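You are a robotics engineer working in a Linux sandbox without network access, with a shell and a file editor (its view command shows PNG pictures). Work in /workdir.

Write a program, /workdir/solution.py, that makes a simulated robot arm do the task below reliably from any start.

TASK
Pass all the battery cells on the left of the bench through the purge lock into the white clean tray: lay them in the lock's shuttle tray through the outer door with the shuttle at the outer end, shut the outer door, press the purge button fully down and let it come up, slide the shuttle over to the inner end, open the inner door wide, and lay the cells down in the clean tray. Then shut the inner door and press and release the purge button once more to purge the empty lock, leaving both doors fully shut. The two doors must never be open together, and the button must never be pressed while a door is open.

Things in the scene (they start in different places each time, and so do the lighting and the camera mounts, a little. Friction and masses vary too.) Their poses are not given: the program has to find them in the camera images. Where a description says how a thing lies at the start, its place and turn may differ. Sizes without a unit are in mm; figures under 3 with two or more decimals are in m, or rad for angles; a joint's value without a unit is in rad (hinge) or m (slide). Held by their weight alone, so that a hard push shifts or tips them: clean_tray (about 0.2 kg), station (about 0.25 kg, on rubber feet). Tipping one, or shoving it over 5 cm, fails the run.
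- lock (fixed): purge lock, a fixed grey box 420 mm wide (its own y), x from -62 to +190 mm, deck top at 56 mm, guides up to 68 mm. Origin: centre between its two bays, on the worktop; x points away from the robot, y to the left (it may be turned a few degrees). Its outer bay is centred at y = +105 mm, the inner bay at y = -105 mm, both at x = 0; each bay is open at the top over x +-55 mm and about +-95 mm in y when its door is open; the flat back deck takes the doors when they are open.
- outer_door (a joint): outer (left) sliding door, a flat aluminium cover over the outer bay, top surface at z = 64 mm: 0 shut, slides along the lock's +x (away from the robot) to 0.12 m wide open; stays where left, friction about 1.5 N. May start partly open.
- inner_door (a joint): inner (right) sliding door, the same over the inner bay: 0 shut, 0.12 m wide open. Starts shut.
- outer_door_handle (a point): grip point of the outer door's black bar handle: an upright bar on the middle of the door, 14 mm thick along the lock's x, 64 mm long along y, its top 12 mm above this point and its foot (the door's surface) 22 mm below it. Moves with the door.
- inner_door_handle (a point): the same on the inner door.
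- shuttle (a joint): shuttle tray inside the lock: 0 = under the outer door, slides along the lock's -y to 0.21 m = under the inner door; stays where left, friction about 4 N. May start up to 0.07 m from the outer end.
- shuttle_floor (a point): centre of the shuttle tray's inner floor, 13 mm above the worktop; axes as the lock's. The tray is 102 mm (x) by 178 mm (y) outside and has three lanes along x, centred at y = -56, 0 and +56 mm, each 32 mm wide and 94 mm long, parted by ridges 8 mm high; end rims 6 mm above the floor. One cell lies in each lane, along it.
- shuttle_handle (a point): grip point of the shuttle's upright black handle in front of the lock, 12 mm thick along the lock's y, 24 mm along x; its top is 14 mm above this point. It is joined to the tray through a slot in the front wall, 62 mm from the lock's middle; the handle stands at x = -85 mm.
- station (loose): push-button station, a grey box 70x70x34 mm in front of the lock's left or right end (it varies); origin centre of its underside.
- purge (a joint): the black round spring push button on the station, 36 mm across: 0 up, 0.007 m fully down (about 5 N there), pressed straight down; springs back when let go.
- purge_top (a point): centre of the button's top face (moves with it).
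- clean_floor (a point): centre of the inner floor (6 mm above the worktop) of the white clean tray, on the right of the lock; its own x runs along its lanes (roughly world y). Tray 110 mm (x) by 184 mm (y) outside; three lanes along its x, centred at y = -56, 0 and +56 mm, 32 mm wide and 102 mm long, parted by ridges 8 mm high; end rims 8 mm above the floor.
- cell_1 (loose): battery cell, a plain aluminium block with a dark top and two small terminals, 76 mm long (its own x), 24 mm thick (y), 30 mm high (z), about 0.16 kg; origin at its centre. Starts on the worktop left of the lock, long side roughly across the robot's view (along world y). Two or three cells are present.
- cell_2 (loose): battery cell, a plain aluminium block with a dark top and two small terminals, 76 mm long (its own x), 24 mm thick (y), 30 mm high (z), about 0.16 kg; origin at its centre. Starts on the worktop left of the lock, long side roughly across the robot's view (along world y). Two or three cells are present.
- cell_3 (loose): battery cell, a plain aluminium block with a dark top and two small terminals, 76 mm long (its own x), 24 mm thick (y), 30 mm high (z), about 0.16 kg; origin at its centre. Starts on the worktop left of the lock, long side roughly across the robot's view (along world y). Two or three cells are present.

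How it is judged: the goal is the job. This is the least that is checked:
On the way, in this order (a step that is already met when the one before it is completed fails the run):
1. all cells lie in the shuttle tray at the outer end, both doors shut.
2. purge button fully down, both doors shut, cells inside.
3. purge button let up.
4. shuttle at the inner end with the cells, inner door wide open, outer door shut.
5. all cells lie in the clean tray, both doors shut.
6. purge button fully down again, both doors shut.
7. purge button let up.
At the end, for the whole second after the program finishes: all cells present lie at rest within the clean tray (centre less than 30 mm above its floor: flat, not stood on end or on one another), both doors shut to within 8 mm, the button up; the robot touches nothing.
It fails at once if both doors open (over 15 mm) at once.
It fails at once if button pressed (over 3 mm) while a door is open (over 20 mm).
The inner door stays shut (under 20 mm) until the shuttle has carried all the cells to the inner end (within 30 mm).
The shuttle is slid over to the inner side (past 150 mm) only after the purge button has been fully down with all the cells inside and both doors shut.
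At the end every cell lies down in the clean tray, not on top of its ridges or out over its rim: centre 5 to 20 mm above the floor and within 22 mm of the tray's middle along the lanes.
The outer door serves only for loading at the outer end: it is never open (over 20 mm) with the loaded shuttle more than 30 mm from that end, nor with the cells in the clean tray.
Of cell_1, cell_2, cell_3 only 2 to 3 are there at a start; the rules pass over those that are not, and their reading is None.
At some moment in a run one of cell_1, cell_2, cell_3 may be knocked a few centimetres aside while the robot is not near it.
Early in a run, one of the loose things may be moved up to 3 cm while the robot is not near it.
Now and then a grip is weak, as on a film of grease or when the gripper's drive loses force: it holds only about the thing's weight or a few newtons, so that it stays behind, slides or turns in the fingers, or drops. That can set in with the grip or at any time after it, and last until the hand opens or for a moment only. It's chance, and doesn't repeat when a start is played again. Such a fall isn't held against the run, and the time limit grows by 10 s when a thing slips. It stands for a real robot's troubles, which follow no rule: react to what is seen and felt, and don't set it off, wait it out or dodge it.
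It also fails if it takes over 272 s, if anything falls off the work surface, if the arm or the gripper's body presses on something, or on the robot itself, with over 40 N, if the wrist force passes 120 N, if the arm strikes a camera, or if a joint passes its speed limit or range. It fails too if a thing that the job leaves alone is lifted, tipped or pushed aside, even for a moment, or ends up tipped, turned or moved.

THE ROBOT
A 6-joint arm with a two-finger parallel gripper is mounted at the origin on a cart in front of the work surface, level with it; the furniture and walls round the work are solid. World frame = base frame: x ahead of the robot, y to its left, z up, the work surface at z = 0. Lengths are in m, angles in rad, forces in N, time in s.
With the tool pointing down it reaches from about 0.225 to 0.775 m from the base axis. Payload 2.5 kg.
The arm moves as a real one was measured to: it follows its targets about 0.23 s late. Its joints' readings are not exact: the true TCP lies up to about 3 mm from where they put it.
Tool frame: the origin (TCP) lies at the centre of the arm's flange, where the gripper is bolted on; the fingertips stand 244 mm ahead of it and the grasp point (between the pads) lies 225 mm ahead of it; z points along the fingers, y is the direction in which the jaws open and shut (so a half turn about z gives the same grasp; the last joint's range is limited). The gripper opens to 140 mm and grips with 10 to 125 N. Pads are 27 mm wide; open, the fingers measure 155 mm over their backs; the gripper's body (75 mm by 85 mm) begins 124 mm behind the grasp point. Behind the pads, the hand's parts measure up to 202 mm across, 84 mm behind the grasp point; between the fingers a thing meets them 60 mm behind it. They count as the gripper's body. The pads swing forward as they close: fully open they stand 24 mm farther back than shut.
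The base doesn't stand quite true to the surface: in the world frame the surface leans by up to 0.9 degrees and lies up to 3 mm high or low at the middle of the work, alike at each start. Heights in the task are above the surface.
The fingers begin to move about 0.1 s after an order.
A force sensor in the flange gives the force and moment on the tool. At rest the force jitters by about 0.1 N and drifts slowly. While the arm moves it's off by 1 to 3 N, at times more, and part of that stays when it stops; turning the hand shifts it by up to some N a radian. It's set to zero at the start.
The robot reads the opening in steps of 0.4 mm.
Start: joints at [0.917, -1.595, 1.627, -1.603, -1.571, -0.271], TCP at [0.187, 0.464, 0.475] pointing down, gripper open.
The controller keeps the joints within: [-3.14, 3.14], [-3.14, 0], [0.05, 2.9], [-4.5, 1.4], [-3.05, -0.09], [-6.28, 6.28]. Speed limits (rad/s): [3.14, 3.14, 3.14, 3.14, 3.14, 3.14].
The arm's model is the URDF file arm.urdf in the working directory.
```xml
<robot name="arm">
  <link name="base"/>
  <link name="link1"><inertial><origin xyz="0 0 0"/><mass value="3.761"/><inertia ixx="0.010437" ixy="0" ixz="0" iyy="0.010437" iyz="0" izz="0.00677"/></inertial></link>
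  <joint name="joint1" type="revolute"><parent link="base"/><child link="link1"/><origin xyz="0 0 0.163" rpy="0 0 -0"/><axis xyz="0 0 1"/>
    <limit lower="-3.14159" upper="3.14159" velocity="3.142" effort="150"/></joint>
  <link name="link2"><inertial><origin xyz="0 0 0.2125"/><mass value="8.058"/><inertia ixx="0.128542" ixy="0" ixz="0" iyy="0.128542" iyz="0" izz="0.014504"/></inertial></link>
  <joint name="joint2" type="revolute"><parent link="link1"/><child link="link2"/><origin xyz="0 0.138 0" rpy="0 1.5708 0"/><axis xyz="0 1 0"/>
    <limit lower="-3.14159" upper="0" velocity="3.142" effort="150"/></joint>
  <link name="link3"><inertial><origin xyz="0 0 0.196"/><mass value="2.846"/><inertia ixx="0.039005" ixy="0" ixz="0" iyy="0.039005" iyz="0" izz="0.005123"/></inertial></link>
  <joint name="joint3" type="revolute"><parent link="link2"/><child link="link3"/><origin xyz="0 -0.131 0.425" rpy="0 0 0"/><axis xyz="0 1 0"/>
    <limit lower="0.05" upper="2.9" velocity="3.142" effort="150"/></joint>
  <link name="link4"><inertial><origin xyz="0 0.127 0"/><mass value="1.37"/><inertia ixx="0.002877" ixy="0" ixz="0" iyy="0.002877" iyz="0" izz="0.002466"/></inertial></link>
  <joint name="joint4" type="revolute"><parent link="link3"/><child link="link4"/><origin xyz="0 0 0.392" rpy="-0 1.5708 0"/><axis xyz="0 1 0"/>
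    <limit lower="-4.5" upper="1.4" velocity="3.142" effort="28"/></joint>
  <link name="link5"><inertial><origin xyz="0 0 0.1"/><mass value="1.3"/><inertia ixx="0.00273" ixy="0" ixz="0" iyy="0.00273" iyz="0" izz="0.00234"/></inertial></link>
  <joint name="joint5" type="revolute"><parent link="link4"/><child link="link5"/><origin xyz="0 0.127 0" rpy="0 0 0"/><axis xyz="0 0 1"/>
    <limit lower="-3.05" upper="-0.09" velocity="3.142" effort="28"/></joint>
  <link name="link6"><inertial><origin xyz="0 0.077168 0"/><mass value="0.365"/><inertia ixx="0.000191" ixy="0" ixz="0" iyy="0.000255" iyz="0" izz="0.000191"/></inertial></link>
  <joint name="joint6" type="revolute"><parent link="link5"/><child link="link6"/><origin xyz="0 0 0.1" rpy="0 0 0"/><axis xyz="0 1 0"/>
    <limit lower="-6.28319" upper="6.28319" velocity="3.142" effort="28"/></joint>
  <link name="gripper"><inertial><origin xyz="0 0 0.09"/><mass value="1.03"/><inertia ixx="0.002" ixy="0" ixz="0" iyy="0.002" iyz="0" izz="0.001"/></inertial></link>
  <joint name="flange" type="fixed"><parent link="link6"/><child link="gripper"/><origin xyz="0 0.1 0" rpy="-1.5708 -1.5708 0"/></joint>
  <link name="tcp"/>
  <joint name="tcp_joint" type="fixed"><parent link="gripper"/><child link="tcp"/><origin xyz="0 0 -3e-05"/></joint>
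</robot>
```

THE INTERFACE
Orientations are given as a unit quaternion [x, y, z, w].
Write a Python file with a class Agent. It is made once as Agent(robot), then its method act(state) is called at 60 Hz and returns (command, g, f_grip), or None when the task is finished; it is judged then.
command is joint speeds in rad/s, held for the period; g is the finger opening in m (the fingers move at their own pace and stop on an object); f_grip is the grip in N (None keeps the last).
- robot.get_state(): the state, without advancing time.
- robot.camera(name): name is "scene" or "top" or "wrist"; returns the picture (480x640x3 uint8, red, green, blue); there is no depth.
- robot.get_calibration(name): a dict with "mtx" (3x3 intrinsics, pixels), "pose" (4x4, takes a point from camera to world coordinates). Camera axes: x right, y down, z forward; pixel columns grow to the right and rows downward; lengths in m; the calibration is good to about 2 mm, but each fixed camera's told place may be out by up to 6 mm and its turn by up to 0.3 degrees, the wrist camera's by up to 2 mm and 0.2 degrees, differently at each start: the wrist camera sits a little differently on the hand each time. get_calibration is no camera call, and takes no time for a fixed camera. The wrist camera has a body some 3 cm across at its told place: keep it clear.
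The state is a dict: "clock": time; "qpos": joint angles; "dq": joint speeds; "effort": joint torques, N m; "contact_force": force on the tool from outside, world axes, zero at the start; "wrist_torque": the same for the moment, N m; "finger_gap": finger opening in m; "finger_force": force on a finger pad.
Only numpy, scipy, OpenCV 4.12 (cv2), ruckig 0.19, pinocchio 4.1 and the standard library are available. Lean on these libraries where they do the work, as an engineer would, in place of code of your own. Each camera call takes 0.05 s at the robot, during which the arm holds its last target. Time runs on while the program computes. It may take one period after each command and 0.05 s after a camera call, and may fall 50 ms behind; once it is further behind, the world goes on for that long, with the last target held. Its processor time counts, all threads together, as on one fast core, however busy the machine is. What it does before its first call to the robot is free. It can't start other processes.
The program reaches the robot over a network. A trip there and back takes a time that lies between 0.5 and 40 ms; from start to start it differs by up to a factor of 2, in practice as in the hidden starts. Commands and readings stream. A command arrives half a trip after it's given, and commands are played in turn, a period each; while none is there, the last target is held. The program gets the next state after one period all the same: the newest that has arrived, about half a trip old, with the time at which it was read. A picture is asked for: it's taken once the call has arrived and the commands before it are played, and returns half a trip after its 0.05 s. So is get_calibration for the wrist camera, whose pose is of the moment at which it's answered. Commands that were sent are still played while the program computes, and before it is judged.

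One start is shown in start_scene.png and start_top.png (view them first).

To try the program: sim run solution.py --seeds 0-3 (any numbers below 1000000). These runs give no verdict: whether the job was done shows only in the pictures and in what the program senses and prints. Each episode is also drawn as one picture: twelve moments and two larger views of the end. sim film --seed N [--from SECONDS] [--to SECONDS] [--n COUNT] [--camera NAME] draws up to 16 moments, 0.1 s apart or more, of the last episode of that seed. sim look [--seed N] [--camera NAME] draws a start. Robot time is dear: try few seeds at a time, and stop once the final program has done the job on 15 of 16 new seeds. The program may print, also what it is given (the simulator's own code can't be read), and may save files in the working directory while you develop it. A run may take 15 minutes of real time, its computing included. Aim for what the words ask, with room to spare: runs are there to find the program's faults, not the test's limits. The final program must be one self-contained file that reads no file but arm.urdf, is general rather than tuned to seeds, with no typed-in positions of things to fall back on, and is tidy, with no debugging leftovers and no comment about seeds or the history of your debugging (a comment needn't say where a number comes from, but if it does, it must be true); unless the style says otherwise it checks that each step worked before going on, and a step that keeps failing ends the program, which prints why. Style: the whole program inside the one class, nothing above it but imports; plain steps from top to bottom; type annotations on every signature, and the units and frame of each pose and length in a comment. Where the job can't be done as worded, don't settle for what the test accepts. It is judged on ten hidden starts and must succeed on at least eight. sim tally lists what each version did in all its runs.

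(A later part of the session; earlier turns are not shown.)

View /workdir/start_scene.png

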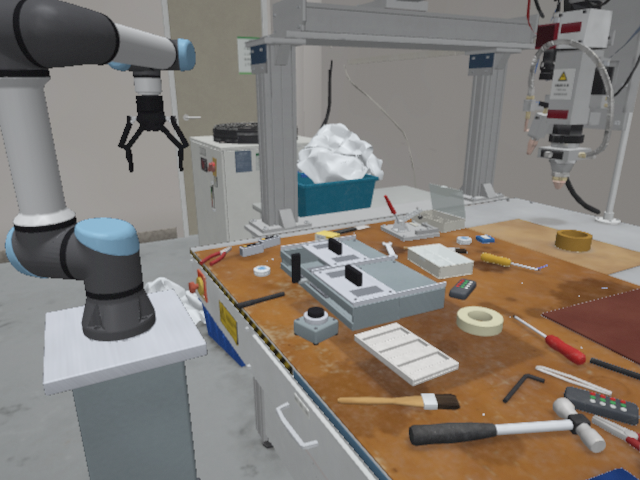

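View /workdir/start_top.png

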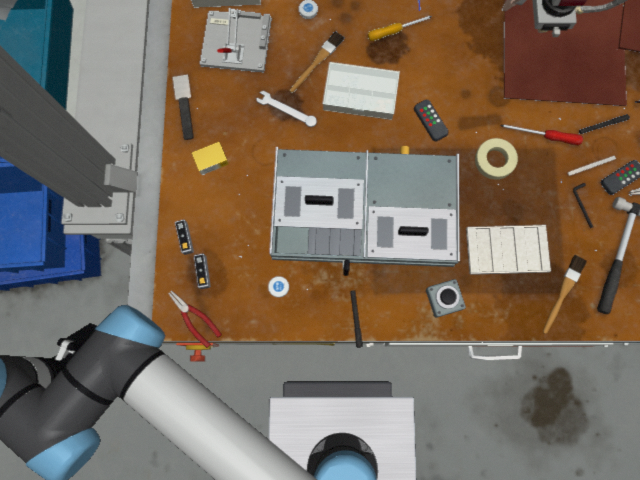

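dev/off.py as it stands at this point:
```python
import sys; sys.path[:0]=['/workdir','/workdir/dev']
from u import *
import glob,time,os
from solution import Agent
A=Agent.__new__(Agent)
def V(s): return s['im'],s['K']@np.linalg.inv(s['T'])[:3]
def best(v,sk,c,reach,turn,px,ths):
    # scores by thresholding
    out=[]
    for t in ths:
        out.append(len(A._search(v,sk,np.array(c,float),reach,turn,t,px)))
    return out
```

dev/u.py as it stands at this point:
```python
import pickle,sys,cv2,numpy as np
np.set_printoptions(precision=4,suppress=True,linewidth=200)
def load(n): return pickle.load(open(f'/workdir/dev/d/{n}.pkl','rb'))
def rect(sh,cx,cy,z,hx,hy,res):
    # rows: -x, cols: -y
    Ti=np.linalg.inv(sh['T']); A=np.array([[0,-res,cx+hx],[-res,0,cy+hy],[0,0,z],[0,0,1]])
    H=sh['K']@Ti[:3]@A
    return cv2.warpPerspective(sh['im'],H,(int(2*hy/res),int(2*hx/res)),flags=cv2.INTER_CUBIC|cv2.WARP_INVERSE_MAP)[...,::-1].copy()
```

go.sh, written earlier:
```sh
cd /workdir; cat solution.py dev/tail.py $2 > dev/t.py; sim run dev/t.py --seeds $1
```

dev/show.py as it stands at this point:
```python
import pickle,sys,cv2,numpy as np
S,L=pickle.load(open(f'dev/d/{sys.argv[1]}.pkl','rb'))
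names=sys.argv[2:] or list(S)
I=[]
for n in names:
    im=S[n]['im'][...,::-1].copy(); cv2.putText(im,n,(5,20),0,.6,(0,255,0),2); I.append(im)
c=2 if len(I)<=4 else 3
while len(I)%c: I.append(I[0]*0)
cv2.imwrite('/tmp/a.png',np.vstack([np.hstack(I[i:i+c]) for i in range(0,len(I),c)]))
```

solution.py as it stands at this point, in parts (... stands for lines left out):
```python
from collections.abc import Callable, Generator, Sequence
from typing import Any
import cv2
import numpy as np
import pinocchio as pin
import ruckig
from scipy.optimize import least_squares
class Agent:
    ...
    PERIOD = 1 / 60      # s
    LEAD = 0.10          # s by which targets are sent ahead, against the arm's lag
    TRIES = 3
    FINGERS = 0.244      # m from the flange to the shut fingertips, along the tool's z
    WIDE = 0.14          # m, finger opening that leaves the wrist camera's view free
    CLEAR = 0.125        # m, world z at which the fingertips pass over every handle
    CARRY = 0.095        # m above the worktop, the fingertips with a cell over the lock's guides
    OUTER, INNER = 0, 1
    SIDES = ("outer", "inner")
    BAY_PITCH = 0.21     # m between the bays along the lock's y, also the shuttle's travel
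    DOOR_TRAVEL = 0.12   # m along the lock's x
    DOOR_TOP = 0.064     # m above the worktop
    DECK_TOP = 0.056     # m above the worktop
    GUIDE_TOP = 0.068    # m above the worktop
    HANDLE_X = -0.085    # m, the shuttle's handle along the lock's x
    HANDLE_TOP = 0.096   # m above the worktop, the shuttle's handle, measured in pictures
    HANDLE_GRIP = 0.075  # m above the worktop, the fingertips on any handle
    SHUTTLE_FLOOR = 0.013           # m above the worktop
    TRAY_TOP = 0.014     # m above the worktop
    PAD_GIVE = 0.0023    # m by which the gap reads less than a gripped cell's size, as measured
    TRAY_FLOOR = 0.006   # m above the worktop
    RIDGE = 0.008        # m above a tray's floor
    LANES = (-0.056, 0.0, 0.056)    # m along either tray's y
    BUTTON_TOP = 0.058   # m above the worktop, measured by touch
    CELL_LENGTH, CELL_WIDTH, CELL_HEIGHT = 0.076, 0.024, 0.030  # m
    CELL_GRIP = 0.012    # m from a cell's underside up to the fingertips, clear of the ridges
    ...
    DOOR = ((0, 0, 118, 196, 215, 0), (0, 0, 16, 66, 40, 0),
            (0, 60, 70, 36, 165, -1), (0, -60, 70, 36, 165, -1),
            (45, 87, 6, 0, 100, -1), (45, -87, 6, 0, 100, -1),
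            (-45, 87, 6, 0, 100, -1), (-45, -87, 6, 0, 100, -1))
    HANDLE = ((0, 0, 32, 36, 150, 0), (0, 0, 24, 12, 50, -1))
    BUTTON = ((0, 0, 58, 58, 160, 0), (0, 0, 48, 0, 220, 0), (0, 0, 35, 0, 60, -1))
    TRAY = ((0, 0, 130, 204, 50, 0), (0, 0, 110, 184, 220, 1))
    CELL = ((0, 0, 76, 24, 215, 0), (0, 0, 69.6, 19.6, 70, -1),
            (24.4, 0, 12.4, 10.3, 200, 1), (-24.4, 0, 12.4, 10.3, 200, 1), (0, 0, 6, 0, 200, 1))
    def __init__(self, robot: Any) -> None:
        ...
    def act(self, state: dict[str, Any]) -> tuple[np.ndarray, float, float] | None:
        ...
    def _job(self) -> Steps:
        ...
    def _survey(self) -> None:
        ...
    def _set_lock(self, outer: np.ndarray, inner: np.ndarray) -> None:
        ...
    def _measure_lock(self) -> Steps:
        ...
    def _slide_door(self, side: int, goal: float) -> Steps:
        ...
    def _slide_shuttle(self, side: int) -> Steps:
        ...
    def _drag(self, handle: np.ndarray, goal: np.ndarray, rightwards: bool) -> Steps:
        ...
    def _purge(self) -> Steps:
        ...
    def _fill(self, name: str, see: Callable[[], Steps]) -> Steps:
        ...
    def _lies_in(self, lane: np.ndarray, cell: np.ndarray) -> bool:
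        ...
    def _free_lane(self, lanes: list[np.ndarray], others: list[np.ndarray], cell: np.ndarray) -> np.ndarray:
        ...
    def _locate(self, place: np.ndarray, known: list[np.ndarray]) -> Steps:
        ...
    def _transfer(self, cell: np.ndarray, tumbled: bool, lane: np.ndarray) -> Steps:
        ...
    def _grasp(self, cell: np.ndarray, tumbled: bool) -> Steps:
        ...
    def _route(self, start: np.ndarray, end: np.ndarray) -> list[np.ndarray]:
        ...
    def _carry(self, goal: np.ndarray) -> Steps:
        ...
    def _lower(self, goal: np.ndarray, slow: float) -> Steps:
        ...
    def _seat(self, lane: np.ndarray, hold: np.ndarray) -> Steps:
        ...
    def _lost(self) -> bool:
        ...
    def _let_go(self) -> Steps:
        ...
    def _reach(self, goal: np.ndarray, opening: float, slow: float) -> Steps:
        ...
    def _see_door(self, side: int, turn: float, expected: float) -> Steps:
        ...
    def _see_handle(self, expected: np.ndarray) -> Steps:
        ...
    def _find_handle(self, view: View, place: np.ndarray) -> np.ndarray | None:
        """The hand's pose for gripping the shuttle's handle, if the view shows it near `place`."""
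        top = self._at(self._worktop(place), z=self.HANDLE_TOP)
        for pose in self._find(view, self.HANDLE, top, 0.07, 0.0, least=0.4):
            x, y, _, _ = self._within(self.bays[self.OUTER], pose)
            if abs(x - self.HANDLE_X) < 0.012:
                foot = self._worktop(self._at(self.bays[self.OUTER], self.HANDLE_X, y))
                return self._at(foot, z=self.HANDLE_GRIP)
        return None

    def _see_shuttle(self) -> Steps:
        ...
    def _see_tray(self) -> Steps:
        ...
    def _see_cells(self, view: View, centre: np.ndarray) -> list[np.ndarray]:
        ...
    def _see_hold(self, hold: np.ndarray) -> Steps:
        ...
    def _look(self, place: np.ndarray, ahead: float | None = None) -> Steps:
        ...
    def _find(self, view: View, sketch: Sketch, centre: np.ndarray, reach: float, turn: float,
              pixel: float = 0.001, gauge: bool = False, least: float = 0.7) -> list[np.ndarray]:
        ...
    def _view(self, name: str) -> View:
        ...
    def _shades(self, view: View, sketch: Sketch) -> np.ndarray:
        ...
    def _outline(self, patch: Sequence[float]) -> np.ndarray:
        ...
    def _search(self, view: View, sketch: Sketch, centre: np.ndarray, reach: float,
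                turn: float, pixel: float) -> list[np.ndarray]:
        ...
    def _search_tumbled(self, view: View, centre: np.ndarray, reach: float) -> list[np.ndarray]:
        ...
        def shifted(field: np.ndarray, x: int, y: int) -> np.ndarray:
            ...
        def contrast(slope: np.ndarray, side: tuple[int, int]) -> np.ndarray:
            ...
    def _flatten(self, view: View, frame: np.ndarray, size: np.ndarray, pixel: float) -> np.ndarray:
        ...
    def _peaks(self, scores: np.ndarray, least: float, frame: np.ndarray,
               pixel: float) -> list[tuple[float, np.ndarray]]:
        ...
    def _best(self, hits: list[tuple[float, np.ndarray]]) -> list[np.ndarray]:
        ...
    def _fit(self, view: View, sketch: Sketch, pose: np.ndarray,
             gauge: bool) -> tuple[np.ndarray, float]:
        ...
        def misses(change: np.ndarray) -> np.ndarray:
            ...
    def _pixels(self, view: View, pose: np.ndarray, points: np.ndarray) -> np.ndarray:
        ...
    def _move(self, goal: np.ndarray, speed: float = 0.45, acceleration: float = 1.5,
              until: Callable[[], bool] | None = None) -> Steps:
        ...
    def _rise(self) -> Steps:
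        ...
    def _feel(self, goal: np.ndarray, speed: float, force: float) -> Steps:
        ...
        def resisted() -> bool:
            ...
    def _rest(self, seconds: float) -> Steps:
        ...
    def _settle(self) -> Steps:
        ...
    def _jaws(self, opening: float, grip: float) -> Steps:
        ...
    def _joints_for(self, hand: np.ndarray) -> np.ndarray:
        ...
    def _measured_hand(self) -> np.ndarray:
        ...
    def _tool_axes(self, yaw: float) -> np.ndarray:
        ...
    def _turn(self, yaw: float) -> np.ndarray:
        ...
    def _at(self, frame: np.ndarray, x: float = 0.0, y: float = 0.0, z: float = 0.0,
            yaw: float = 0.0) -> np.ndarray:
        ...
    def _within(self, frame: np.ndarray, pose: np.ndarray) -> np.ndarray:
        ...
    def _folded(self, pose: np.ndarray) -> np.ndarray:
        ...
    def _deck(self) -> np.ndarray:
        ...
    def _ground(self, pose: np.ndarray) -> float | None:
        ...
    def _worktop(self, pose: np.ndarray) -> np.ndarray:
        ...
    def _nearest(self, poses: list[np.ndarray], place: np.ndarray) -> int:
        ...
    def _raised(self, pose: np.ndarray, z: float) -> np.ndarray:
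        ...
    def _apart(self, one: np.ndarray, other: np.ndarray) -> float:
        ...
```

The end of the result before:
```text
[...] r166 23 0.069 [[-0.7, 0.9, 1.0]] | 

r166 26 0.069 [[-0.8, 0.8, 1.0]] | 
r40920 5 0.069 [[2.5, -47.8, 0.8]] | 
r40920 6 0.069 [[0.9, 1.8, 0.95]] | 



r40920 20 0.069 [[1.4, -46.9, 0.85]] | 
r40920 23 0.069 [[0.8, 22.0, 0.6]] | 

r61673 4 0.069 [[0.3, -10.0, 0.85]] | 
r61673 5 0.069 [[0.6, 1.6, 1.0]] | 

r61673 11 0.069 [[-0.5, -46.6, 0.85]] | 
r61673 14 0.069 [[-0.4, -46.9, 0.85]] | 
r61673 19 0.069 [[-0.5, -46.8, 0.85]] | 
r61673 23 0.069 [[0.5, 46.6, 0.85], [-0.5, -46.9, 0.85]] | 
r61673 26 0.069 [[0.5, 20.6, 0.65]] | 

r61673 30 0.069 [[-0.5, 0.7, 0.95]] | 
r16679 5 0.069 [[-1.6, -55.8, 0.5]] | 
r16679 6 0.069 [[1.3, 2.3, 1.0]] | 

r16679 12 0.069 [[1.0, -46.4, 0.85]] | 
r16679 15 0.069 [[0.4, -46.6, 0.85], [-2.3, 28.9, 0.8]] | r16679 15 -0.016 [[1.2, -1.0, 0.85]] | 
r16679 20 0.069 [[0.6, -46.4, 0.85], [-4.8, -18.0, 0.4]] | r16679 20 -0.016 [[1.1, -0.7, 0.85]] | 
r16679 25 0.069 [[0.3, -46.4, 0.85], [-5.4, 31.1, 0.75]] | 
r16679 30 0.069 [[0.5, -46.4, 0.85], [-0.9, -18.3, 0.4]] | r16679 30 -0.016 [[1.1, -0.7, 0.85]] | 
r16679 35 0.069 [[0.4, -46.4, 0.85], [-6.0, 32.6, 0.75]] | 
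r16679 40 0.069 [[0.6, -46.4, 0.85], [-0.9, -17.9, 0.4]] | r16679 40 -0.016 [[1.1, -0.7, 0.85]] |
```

```bash
cd /workdir; python - <<'E'
import sys; sys.path.insert(0,'dev')
from off import *
for f in ['r166','r40920','r61673','r16679']:
    S,L=load(f)
    T=open(f'dev/d/{f}.txt').read().split('view ')
    for t in T[1:]:
        k=t.split()[0]; s=S[k]; v=(s['im'],s['P'])
        if 'HANDLE' not in t or s['hand'][0]<.45: continue
        c=A._raised(A._at(s['hand'],x=-.016),.092)
        print(f,k,[((A._within(c,p)[:2]*1000).round(1).tolist(),(A._within(c,A._fit(v,A.HANDLE,p,False)[0])[:2]*1000).round(1).tolist(),round(float(A._fit(v,A.HANDLE,p,False)[1]),2)) for p in A._search(v,A.HANDLE,c,.07,0,.001)[:2]])
E
```

```text
r166 7 [([12.0, -1.0], [14.3, 0.0], 0.6)]
r166 11 [([12.0, -1.0], [14.5, -0.4], 0.65)]
r166 14 [([12.0, -1.0], [15.0, -1.0], 0.7), ([69.0, 11.0], [69.0, 11.0], 0.0)]
r166 19 [([12.0, -1.0], [14.4, -1.1], 0.65)]
r40920 8 [([12.0, -1.0], [14.0, -0.1], 0.55), ([-31.0, 2.0], [-31.0, 2.0], 0.0)]
r40920 11 [([12.0, -1.0], [14.4, -0.8], 0.7), ([-54.0, -44.0], [-54.0, -44.0], 0.0)]
r40920 16 [([12.0, -1.0], [14.4, -0.8], 0.65), ([-54.0, -44.0], [-54.0, -44.0], 0.0)]
r40920 20 [([12.0, -1.0], [14.0, -0.1], 0.65), ([-54.0, -44.0], [-54.0, -44.0], 0.0)]
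r61673 7 [([12.0, -0.0], [14.1, 0.0], 0.6), ([69.0, 9.0], [69.0, 9.0], 0.0)]
r61673 11 [([12.0, -0.0], [14.0, -0.1], 0.6)]
r61673 14 [([12.0, -1.0], [14.5, -1.2], 0.65)]
r61673 19 [([12.0, -1.0], [14.1, -0.8], 0.6)]
r61673 23 [([12.0, -1.0], [14.1, -0.9], 0.6)]
r16679 8 [([13.0, -1.0], [15.1, -0.7], 0.65), ([-48.0, 25.0], [-48.0, 25.0], 0.0)]
r16679 12 [([13.0, -1.0], [15.4, -0.8], 0.65), ([-48.0, 25.0], [-48.0, 25.0], 0.0)]
r16679 15 [([2.0, -1.0], [1.2, -1.0], 0.85), ([-48.0, 25.0], [-48.0, 25.0], 0.0)]
r16679 20 [([2.0, -1.0], [1.1, -0.7], 0.85), ([-48.0, 25.0], [-48.0, 25.0], 0.0)]
r16679 25 [([13.0, -1.0], [15.1, -0.6], 0.6), ([-48.0, 25.0], [-48.0, 25.0], 0.0)]
r16679 30 [([2.0, -1.0], [1.1, -0.7], 0.85), ([-48.0, 25.0], [-48.0, 25.0], 0.0)]
r16679 35 [([13.0, -1.0], [14.9, -0.6], 0.65), ([-48.0, 25.0], [-48.0, 25.0], 0.0)]
r16679 40 [([2.0, -1.0], [1.1, -0.7], 0.85), ([-48.0, 25.0], [-48.0, 25.0], 0.0)]
```

```bash
cd /workdir; sed -i 's/if abs(x - self.HANDLE_X) < 0.012:/if abs(x - self.HANDLE_X) < 0.02:/' solution.py; rm dev/d/r*; time sh dev/go.sh 4-7 dev/x2.py
```

```text
seed 4: ran (246.9 s, 8.03 s of it while the program computed)
  peaks (forces smoothed over 0.04 s; joint_speed as a share of its limit): {'wrist_N': 28.4, 'joint_speed': 0.57}
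  printed:
    26.4 located [0.4539 0.3001 0.0233 0.2039] tumbled False off 0.016
    drop at 0.088 half 0
    34.4 let go early [ 0.5634  0.1605  0.0893 -0.0534] 0.009975 0.0
    38.8 located [0.5555 0.1534 0.0371 0.0121] tumbled True off 0.011
    44.0 hold [ 0.     0.    -0.018  0.   ] None
    45.2 hold [ 0.     0.    -0.018  0.   ] None
    60.8 located [ 0.5547  0.0655  0.0371 -0.0534] tumbled True off 0.006
    66.1 hold [ 0.     0.    -0.018  0.   ] None
    68.0 hold [ 0.     0.    -0.018  0.   ] None
    70.2 let go early [ 0.6744 -0.0924  0.0629 -0.0534] 0.030723 38.63165707956796
    75.3 located [ 0.6774 -0.0916  0.0822 -0.0534] tumbled True off 0.003
    79.5 hold [ 0.     0.    -0.018  0.   ] None
    81.9 hold [ 0.     0.    -0.018  0.   ] None
    drop at -0.318 half 1
    150.0 let go early [ 0.5315 -0.2457  0.0913 -0.0411] 0.009975 0.0
    155.1 located [ 0.5323 -0.2475  0.0347  0.4048] tumbled True off 0.002
    159.9 let go early [ 0.5325 -0.2477  0.0444  0.4048] 0.012369 0.0
    165.3 located [ 0.5329 -0.2486  0.0347  0.4048] tumbled True off 0.001
    170.8 hold [ 0.     0.    -0.018  0.   ] None
    172.3 hold [ 0.     0.    -0.018  0.   ] None
    188.4 located [ 0.5111 -0.3898  0.0347 -0.0534] tumbled True off 0.004
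    193.9 hold [ 0.     0.    -0.018  0.   ] None
    195.3 hold [ 0.     0.    -0.018  0.   ] None
    211.5 located [ 0.5487 -0.0293  0.0392 -0.0534] tumbled True off 0.004
    216.8 hold [ 0.     0.    -0.018  0.   ] None
    219.6 hold [ 0.     0.    -0.018  0.   ] None
    Done at 245.3 s: 2 cells lie in the clean tray
    tag 16679 shift [-1.2402  0.4786  0.    ]
seed 5: ran (221.52 s, 6.21 s of it while the program computed)
  peaks (forces smoothed over 0.04 s; joint_speed as a share of its limit): {'wrist_N': 57.4, 'joint_speed': 0.65}
  printed:
    drop at -0.009 half 0
    34.6 let go early [ 0.5536  0.0714  0.0901 -0.0314] 0.009975 0.0
    38.8 located [ 0.5494  0.0655  0.0381 -0.0308] tumbled True off 0.007
    44.1 hold [ 0.     0.    -0.018  0.   ] None
    46.0 hold [ 0.     0.    -0.018  0.   ] None
    48.3 let go early [ 0.6732 -0.093   0.0639 -0.0309] 0.031122 37.16087103748578
    53.4 located [ 0.6761 -0.0951  0.083  -0.0308] tumbled True off 0.004
    57.5 hold [ 0.     0.    -0.018  0.   ] None
    59.9 hold [ 0.     0.    -0.018  0.   ] None
    68.4 located [0.3768 0.2479 0.0255 0.0151] tumbled False off 0.034
    72.4 blocked (array([0.3768, 0.2479, 0.0075, 0.0151]), 0.04, np.float64(0.059551193552539475)) [0.3769 0.2479 0.0291 0.015 ]
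    drop at -0.492 half 1
    148.3 hold [ 0.     0.    -0.018  0.   ] None
    148.9 let go early [ 0.5284 -0.4042  0.0919 -0.0262] 0.0 0.0
    153.1 located [ 0.5302 -0.4112  0.0353 -0.0308] tumbled True off 0.007
    158.6 hold [ 0.     0.    -0.018  0.   ] None
    160.0 hold [ 0.     0.    -0.018  0.   ] None
    184.8 located [ 0.5471 -0.0346  0.04   -0.0308] tumbled True off 0.004
    190.1 hold [ 0.     0.    -0.018  0.   ] None
    192.6 hold [ 0.     0.    -0.018  0.   ] None
    Done at 219.9 s: 3 cells lie in the clean tray
    tag 61673 shift [-2.4638 -0.124   0.    ]
seed 6: ran (217.75 s, 8.4 s of it while the program computed)
  peaks (forces smoothed over 0.04 s; joint_speed as a share of its limit): {'wrist_N': 51.72, 'joint_speed': 0.57}
  printed:
    drop at -0.006 half 0
    34.6 let go early [ 0.5425 -0.0053  0.093  -0.0173] 0.01197 0.0
    39.4 located [ 0.5378 -0.04    0.041  -0.0781] tumbled True off 0.035
    42.2 blocked (array([ 0.5378, -0.04  ,  0.023 , -0.0781]), 0.046, np.float64(0.04872514097445639)) [ 0.5379 -0.04    0.0635 -0.0781]
    46.8 blocked (array([ 0.5378, -0.04  ,  0.023 ,  1.4927]), 0.09, np.float64(0.04872514097445639)) [ 0.5378 -0.04    0.045   1.4928]
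    51.0 blocked (array([ 0.5378, -0.04  ,  0.023 , -0.0781]), 0.06, np.float64(0.04872514097445639)) [ 0.5378 -0.04    0.0584 -0.0781]
    54.3 blocked (array([ 0.5597, -0.0417,  0.023 , -0.0781]), 0.044, np.float64(0.04872514097445639)) [ 0.5599 -0.0419  0.0597 -0.0781]
    57.5 blocked (array([ 0.5159, -0.0383,  0.023 , -0.0781]), 0.044, np.float64(0.04872514097445639)) [ 0.5159 -0.0383  0.064  -0.078 ]
    62.1 located [ 0.5378 -0.04    0.041  -0.0781] tumbled True off 0.0
    64.8 blocked (array([ 0.5378, -0.04  ,  0.023 , -0.0781]), 0.046, np.float64(0.04872514097445639)) [ 0.5379 -0.04    0.0635 -0.078 ]
    69.4 blocked (array([ 0.5378, -0.04  ,  0.023 ,  1.4927]), 0.09, np.float64(0.04872514097445639)) [ 0.5378 -0.04    0.045   1.4928]
    73.7 blocked (array([ 0.5378, -0.04  ,  0.023 , -0.0781]), 0.06, np.float64(0.04872514097445639)) [ 0.5378 -0.04    0.0584 -0.078 ]
    76.9 blocked (array([ 0.5597, -0.0417,  0.023 , -0.0781]), 0.044, np.float64(0.04872514097445639)) [ 0.5599 -0.0418  0.0596 -0.078 ]
    80.1 blocked (array([ 0.5159, -0.0383,  0.023 , -0.0781]), 0.044, np.float64(0.04872514097445639)) [ 0.5159 -0.0383  0.064  -0.078 ]
    84.5 located [ 0.5378 -0.04    0.041  -0.0781] tumbled True off 0.0
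    87.5 blocked (array([ 0.5378, -0.04  ,  0.023 , -0.0781]), 0.046, np.float64(0.04872514097445639)) [ 0.538  -0.0403  0.0596 -0.0781]
    92.1 blocked (array([ 0.5378, -0.04  ,  0.023 ,  1.4927]), 0.09, np.float64(0.04872514097445639)) [ 0.5378 -0.04    0.045   1.4928]
    96.3 blocked (array([ 0.5378, -0.04  ,  0.023 , -0.0781]), 0.06, np.float64(0.04872514097445639)) [ 0.5378 -0.04    0.0584 -0.0781]
    99.6 blocked (array([ 0.5597, -0.0417,  0.023 , -0.0781]), 0.044, np.float64(0.04872514097445639)) [ 0.5599 -0.0419  0.0596 -0.078 ]
    102.8 blocked (array([ 0.5159, -0.0383,  0.023 , -0.0781]), 0.044, np.float64(0.04872514097445639)) [ 0.5159 -0.0384  0.064  -0.078 ]
    107.3 located [ 0.5378 -0.04    0.041  -0.0781] tumbled True off 0.0
    110.3 blocked (array([ 0.5378, -0.04  ,  0.023 , -0.0781]), 0.046, np.float64(0.04872514097445639)) [ 0.538  -0.0403  0.0597 -0.0782]
    114.9 blocked (array([ 0.5378, -0.04  ,  0.023 ,  1.4927]), 0.09, np.float64(0.04872514097445639)) [ 0.5378 -0.04    0.045   1.4928]
    119.2 blocked (array([ 0.5378, -0.04  ,  0.023 , -0.0781]), 0.06, np.float64(0.04872514097445639)) [ 0.5378 -0.04    0.0585 -0.078 ]
    122.5 blocked (array([ 0.5597, -0.0417,  0.023 , -0.0781]), 0.044, np.float64(0.04872514097445639)) [ 0.5598 -0.0418  0.0596 -0.078 ]
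    125.7 blocked (array([ 0.5159, -0.0383,  0.023 , -0.0781]), 0.044, np.float64(0.04872514097445639)) [ 0.5159 -0.0384  0.064  -0.078 ]
    130.2 located [ 0.5378 -0.04    0.041  -0.0781] tumbled True off 0.0
    133.1 blocked (array([ 0.5378, -0.04  ,  0.023 , -0.0781]), 0.046, np.float64(0.04872514097445639)) [ 0.538  -0.0403  0.0597 -0.0781]
    137.7 blocked (array([ 0.5378, -0.04  ,  0.023 ,  1.4927]), 0.09, np.float64(0.04872514097445639)) [ 0.5378 -0.04    0.045   1.4927]
    142.0 blocked (array([ 0.5378, -0.04  ,  0.023 , -0.0781]), 0.06, np.float64(0.04872514097445639)) [ 0.5378 -0.0399  0.0584 -0.0779]
    145.3 blocked (array([ 0.5597, -0.0417,  0.023 , -0.0781]), 0.044, np.float64(0.04872514097445639)) [ 0.5599 -0.0418  0.0596 -0.078 ]
    148.4 blocked (array([ 0.5159, -0.0383,  0.023 , -0.0781]), 0.044, np.float64(0.04872514097445639)) [ 0.5159 -0.0383  0.064  -0.078 ]
    152.9 located [ 0.5378 -0.04    0.041  -0.0781] tumbled True off 0.0
    155.8 blocked (array([ 0.5378, -0.04  ,  0.023 , -0.0781]), 0.046, np.float64(0.04872514097445639)) [ 0.5379 -0.0403  0.0596 -0.0781]
    160.4 blocked (array([ 0.5378, -0.04  ,  0.023 ,  1.4927]), 0.09, np.float64(0.04872514097445639)) [ 0.5378 -0.04    0.045   1.4928]
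    164.7 blocked (array([ 0.5378, -0.04  ,  0.023 , -0.0781]), 0.06, np.float64(0.04872514097445639)) [ 0.5378 -0.04    0.0585 -0.078 ]
    168.0 blocked (array([ 0.5597, -0.0417,  0.023 , -0.0781]), 0.044, np.float64(0.04872514097445639)) [ 0.5599 -0.0419  0.0596 -0.0781]
    171.2 blocked (array([ 0.5159, -0.0383,  0.023 , -0.0781]), 0.044, np.float64(0.04872514097445639)) [ 0.5159 -0.0383  0.0639 -0.0779]
    175.5 located [ 0.5378 -0.04    0.041  -0.0781] tumbled True off 0.0
    178.5 blocked (array([ 0.5378, -0.04  ,  0.023 , -0.0781]), 0.046, np.float64(0.04872514097445639)) [ 0.538  -0.0403  0.0597 -0.0781]
    183.1 blocked (array([ 0.5378, -0.04  ,  0.023 ,  1.4927]), 0.09, np.float64(0.04872514097445639)) [ 0.5378 -0.04    0.045   1.4928]
    187.4 blocked (array([ 0.5378, -0.04  ,  0.023 , -0.0781]), 0.06, np.float64(0.04872514097445639)) [ 0.5378 -0.04    0.0585 -0.078 ]
    190.6 blocked (array([ 0.5597, -0.0417,  0.023 , -0.0781]), 0.044, np.float64(0.04872514097445639)) [ 0.5598 -0.0418  0.0596 -0.078 ]
    193.8 blocked (array([ 0.5159, -0.0383,  0.023 , -0.0781]), 0.044, np.float64(0.04872514097445639)) [ 0.5159 -0.0383  0.064  -0.078 ]
    198.4 located [ 0.5378 -0.04    0.041  -0.0781] tumbled True off 0.0
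    201.2 blocked (array([ 0.5378, -0.04  ,  0.023 , -0.0781]), 0.046, np.float64(0.04872514097445639)) [ 0.5379 -0.04    0.0635 -0.078 ]
    205.7 blocked (array([ 0.5378, -0.04  ,  0.023 ,  1.4927]), 0.09, np.float64(0.04872514097445639)) [ 0.5378 -0.04    0.045   1.4928]
    210.0 blocked (array([ 0.5378, -0.04  ,  0.023 , -0.0781]), 0.06, np.float64(0.04872514097445639)) [ 0.5378 -0.04    0.0585 -0.078 ]
    213.3 blocked (array([ 0.5597, -0.0417,  0.023 , -0.0781]), 0.044, np.float64(0.04872514097445639)) [ 0.5599 -0.0418  0.0596 -0.078 ]
    216.4 blocked (array([ 0.5159, -0.0383,  0.023 , -0.0781]), 0.044, np.float64(0.04872514097445639)) [ 0.5159 -0.0384  0.064  -0.0781]
    Stopped at 216.4 s: the cells keep failing to get into the lanes of the shuttle
    tag 63254 shift [-0.413  -0.1277  0.    ]
seed 7: ran (157.21 s, 4.83 s of it while the program computed)
  peaks (forces smoothed over 0.04 s; joint_speed as a share of its limit): {'wrist_N': 25.02, 'joint_speed': 0.66}
  printed:
    41.6 located [ 0.422   0.3644  0.0246 -0.3163] tumbled False off 0.046
    drop at 0.106 half 0
    49.7 let go early [0.54   0.1748 0.0913 0.067 ] 0.009975 0.0
    54.3 located [0.5398 0.1187 0.0392 0.067 ] tumbled True off 0.056
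    59.5 hold [ 0.     0.    -0.018  0.   ] None
    60.6 hold [ 0.     0.    -0.018  0.   ] None
    120.1 located [ 0.5562 -0.0302  0.0412  0.067 ] tumbled True off 0.003
    125.3 hold [ 0.     0.    -0.018  0.   ] None
    127.8 hold [ 0.     0.    -0.018  0.   ] None
    Done at 155.5 s: 2 cells lie in the clean tray
    tag 96079 shift [-0.4552  0.7957  0.    ]
seed 4 drawn, picture: /workdir/pics/film_33_4.png
seed 5 drawn, picture: /workdir/pics/film_33_5.png
seed 6 drawn, picture: /workdir/pics/film_33_6.png
seed 7 drawn, picture: /workdir/pics/film_33_7.png
4 run

real	8m41.787s
user	0m0.055s
sys	0m0.009s
```

```bash
cd /workdir; grep -e view -e TRANS dev/d/r16679.txt | awk '$1>148' | cut -c1-100;  grep view dev/d/r63254.txt | sed -n 8,16p; awk '$1>68 && $1<90' dev/d/r61673.txt | cut -c1-120; awk '$1>44 && $1<60' dev/d/r16679.txt | cut -c1-120
python - <<'E'
import sys; sys.path.insert(0,'dev')
from u import *
def at(f,t):
    S,L=load(f); k=min(S,key=lambda k:abs(S[k]['t']-t)); im=S[k]['im'][...,::-1].copy(); cv2.putText(im,f'{f} {t}',(5,20),0,.6,(0,255,0),2); return im
I=[at('r63254',36.5),at('r63254',39.4),at('r16679',155),at('r16679',165),at('r16679',188),at('r16679',245),at('r61673',68.4),at('r61673',220),at('r96079',156)]
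cv2.imwrite('/tmp/a.png',np.vstack([np.hstack(I[i:i+3]) for i in (0,3,6)]))
for f in ['r61673','r63254']:
    S,L=load(f); F=np.linalg.norm(L[:,8:11],axis=1); print(f,sorted(set(np.round(L[F>40,0]))))
E
```

View /tmp/a.png

```text
149.1 view 37 wrist [ 0.5458 -0.1396  0.0912 -0.052 ]
152.0 view 38 wrist [ 0.4445 -0.3252  0.14   -0.0268]
153.3 view 39 wrist [ 0.4628 -0.242   0.14   -0.0534]
155.1 view 40 wrist [ 0.4682 -0.275   0.14    0.4048]
155.1 TRANSFER [ 0.5323 -0.2475  0.0347  0.4048] True [ 0.511  -0.3858  0.0347 -0.0352]
162.1 view 41 wrist [ 0.4442 -0.3274  0.14   -0.0352]
163.4 view 42 wrist [ 0.4638 -0.244   0.14   -0.0534]
165.3 view 43 wrist [ 0.4692 -0.2748  0.14    0.4048]
165.3 TRANSFER [ 0.5329 -0.2486  0.0347  0.4048] True [ 0.5111 -0.3857  0.0347 -0.0353]
170.8 view 44 wrist [ 0.5329 -0.2486  0.0912  0.4048]
172.3 view 45 wrist [ 0.5111 -0.3857  0.0912 -0.0353]
185.8 view 46 wrist [ 0.4443 -0.3274  0.14   -0.0353]
187.0 view 47 wrist [ 0.4423 -0.3821  0.14   -0.0534]
188.4 view 48 wrist [ 0.4423 -0.3906  0.14    0.0121]
188.4 TRANSFER [ 0.5111 -0.3898  0.0347 -0.0534] True [ 0.5148 -0.277   0.0347 -0.03  ]
193.9 view 49 wrist [ 0.5111 -0.3898  0.0912 -0.0534]
195.3 view 50 wrist [ 0.5148 -0.277   0.0912 -0.03  ]
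208.5 view 51 wrist [ 0.4444 -0.331   0.14   -0.03  ]
210.3 view 52 wrist [ 0.4842 -0.0239  0.14   -0.0534]
211.5 view 53 wrist [ 0.4801 -0.0257  0.14   -0.0534]
211.5 TRANSFER [ 0.5487 -0.0293  0.0392 -0.0534] True [ 0.5124 -0.3901  0.0347 -0.0306]
216.8 view 54 wrist [ 0.5487 -0.0293  0.0912 -0.0534]
219.6 view 55 wrist [ 0.5124 -0.3901  0.0912 -0.0306]
226.7 view 56 wrist [ 0.4454 -0.332   0.14   -0.0306]
234.8 view 57 wrist [ 0.5497 -0.0858  0.14    1.5174]
236.7 view 58 wrist [ 0.4455 -0.332   0.14   -0.031 ]
238.2 view 59 wrist [ 0.354  -0.1641  0.14   -0.0534]
245.3 view 60 wrist [ 0.4456 -0.332   0.14   -0.0314]
25.2 view 7 wrist [ 0.474   0.0464  0.14   -0.0126]
26.8 view 8 wrist [ 0.4798  0.2382  0.14   -0.0126]
32.8 view 9 wrist [ 0.5527  0.2401  0.093  -0.2084]
36.5 view 10 wrist [ 0.474   0.0464  0.14   -0.0126]
37.8 view 11 wrist [ 0.4738 -0.0044  0.14   -0.0126]
39.4 view 12 wrist [ 0.4692 -0.0356  0.14   -0.0781]
59.1 view 13 wrist [ 0.474   0.0464  0.14   -0.0126]
60.6 view 14 wrist [ 0.469  -0.0391  0.14   -0.0126]
62.1 view 15 wrist [ 0.4692 -0.0346  0.14   -0.0781]
68.4 view 21 wrist [ 0.2932  0.2803  0.14   -0.0308]
68.4    fit ['CELL'] [0.3768 0.2479 0.0255 0.0151] 1.0
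68.4 TRANSFER [0.3768 0.2479 0.0255 0.0151] False [ 0.5532  0.0662  0.0381 -0.0308]
70.2 feel (0.15, 10.0) False left mm [0. 0. 0.] dF [-1.138   0.5701  0.6396]
71.9 feel (0.03, 6.0) True left mm [ -0.1146   0.0068 -21.6466] dF [-0.2078 -0.4182  2.8774]
75.3 feel (0.15, 10.0) False left mm [0. 0. 0.] dF [-0.2817  0.5323 -1.035 ]
77.6 feel (0.03, 6.0) False left mm [0. 0. 0.] dF [ 0.6973 -0.1595  0.7442]
78.3 jaws (0.0, 40.0) 0.073815 41.4 [ 2.9798 -5.3673  7.6552]
79.5 view 22 wrist [ 0.3768  0.2479  0.0901 -1.5557]
79.5    fit ['CELL'] [0.3769 0.2484 0.1073 0.0069] 0.96
79.5 hold [ 0.      0.     -0.018  -1.5708] [-0.     -0.0004 -0.0173 -1.5627] 41.3
82.8 view 23 wrist [ 0.5532  0.0662  0.0901 -1.6016]
82.8    fit ['CELL'] [ 0.5532  0.0669  0.107  -0.0381] 0.96
82.8 hold [ 0.      0.     -0.018  -1.5708] [-0.     -0.0007 -0.0169 -1.5635] 41.3
84.1 feel (0.08, 8.0) False left mm [0. 0. 0.] dF [ 0.2583 -0.4829 -1.4311]
85.6 feel (0.018, 4.0) True left mm [  0.0604   0.0212 -11.9223] dF [-0.0732  0.3716  1.8333]
86.0 jaws (0.087815, 20.0) 0.08778 0.0 [ 3.1999 -5.0686  0.4533]
86.0 END [ 0.5531  0.0655  0.0211 -1.5944]
88.5 view 24 wrist [ 0.4862  0.1243  0.14   -0.0308]
88.5    fit ['HANDLE'] [ 0.4833  0.1231  0.0911 -0.1546] 0.6
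88.5    fit ['CELL'] [ 0.554   0.0659  0.0389 -0.0313] 1.0
45.2 view 14 wrist [ 0.5581  0.0703  0.0891 -0.0534]
45.2 hold [ 0.     0.    -0.018  0.   ] None 38.9
46.5 feel (0.08, 8.0) False left mm [0. 0. 0.] dF [ 0.312   0.7132 -0.8252]
48.9 feel (0.018, 4.0) True left mm [  0.1039   0.0074 -12.7162] dF [ 0.5893 -0.3398  0.99  ]
50.1 feel (0.018, 4.0) True left mm [  0.0592   0.0354 -12.0028] dF [-1.4675 -0.4086  3.19  ]
51.2 feel (0.018, 4.0) True left mm [  0.1048   0.0066 -12.2371] dF [ 0.0766  0.0206 -0.255 ]
52.5 feel (0.018, 4.0) True left mm [ 0.1433  0.0399 -9.2805] dF [-0.2318  0.2348 -0.6191]
53.8 feel (0.018, 4.0) True left mm [  0.0673   0.0065 -12.0239] dF [-1.2874  0.1635  2.9716]
55.1 feel (0.018, 4.0) True left mm [  0.079    0.0078 -12.0171] dF [-1.144   0.4735  2.7411]
56.2 feel (0.018, 4.0) True left mm [  0.092   -0.0045 -11.965 ] dF [-0.2797 -0.7269  2.4485]
56.6 jaws (0.042329, 20.0) 0.042294 0.0 [ 0.7426  4.1329 -0.1056]
56.6 END [ 0.558   0.0703  0.0198 -0.0533]
58.3 view 15 wrist [ 0.4924  0.1299  0.14   -0.0534]
58.3    fit ['HANDLE'] [ 0.4912  0.1293  0.0901 -0.016 ] 0.65
58.3    fit ['CELL'] [ 0.4562  0.1311 -0.0149 -0.0397] 0.43
59.6 view 16 wrist [ 0.4893  0.074   0.14   -0.0534]
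r61673 [np.float64(72.0)]
r63254 [np.float64(46.0), np.float64(57.0), np.float64(69.0), np.float64(80.0), np.float64(92.0), np.float64(102.0), np.float64(114.0), np.float64(115.0), np.float64(125.0), np.float64(137.0), np.float64(148.0), np.float64(160.0), np.float64(171.0), np.float64(183.0), np.float64(193.0), np.float64(205.0), np.float64(216.0)]
```

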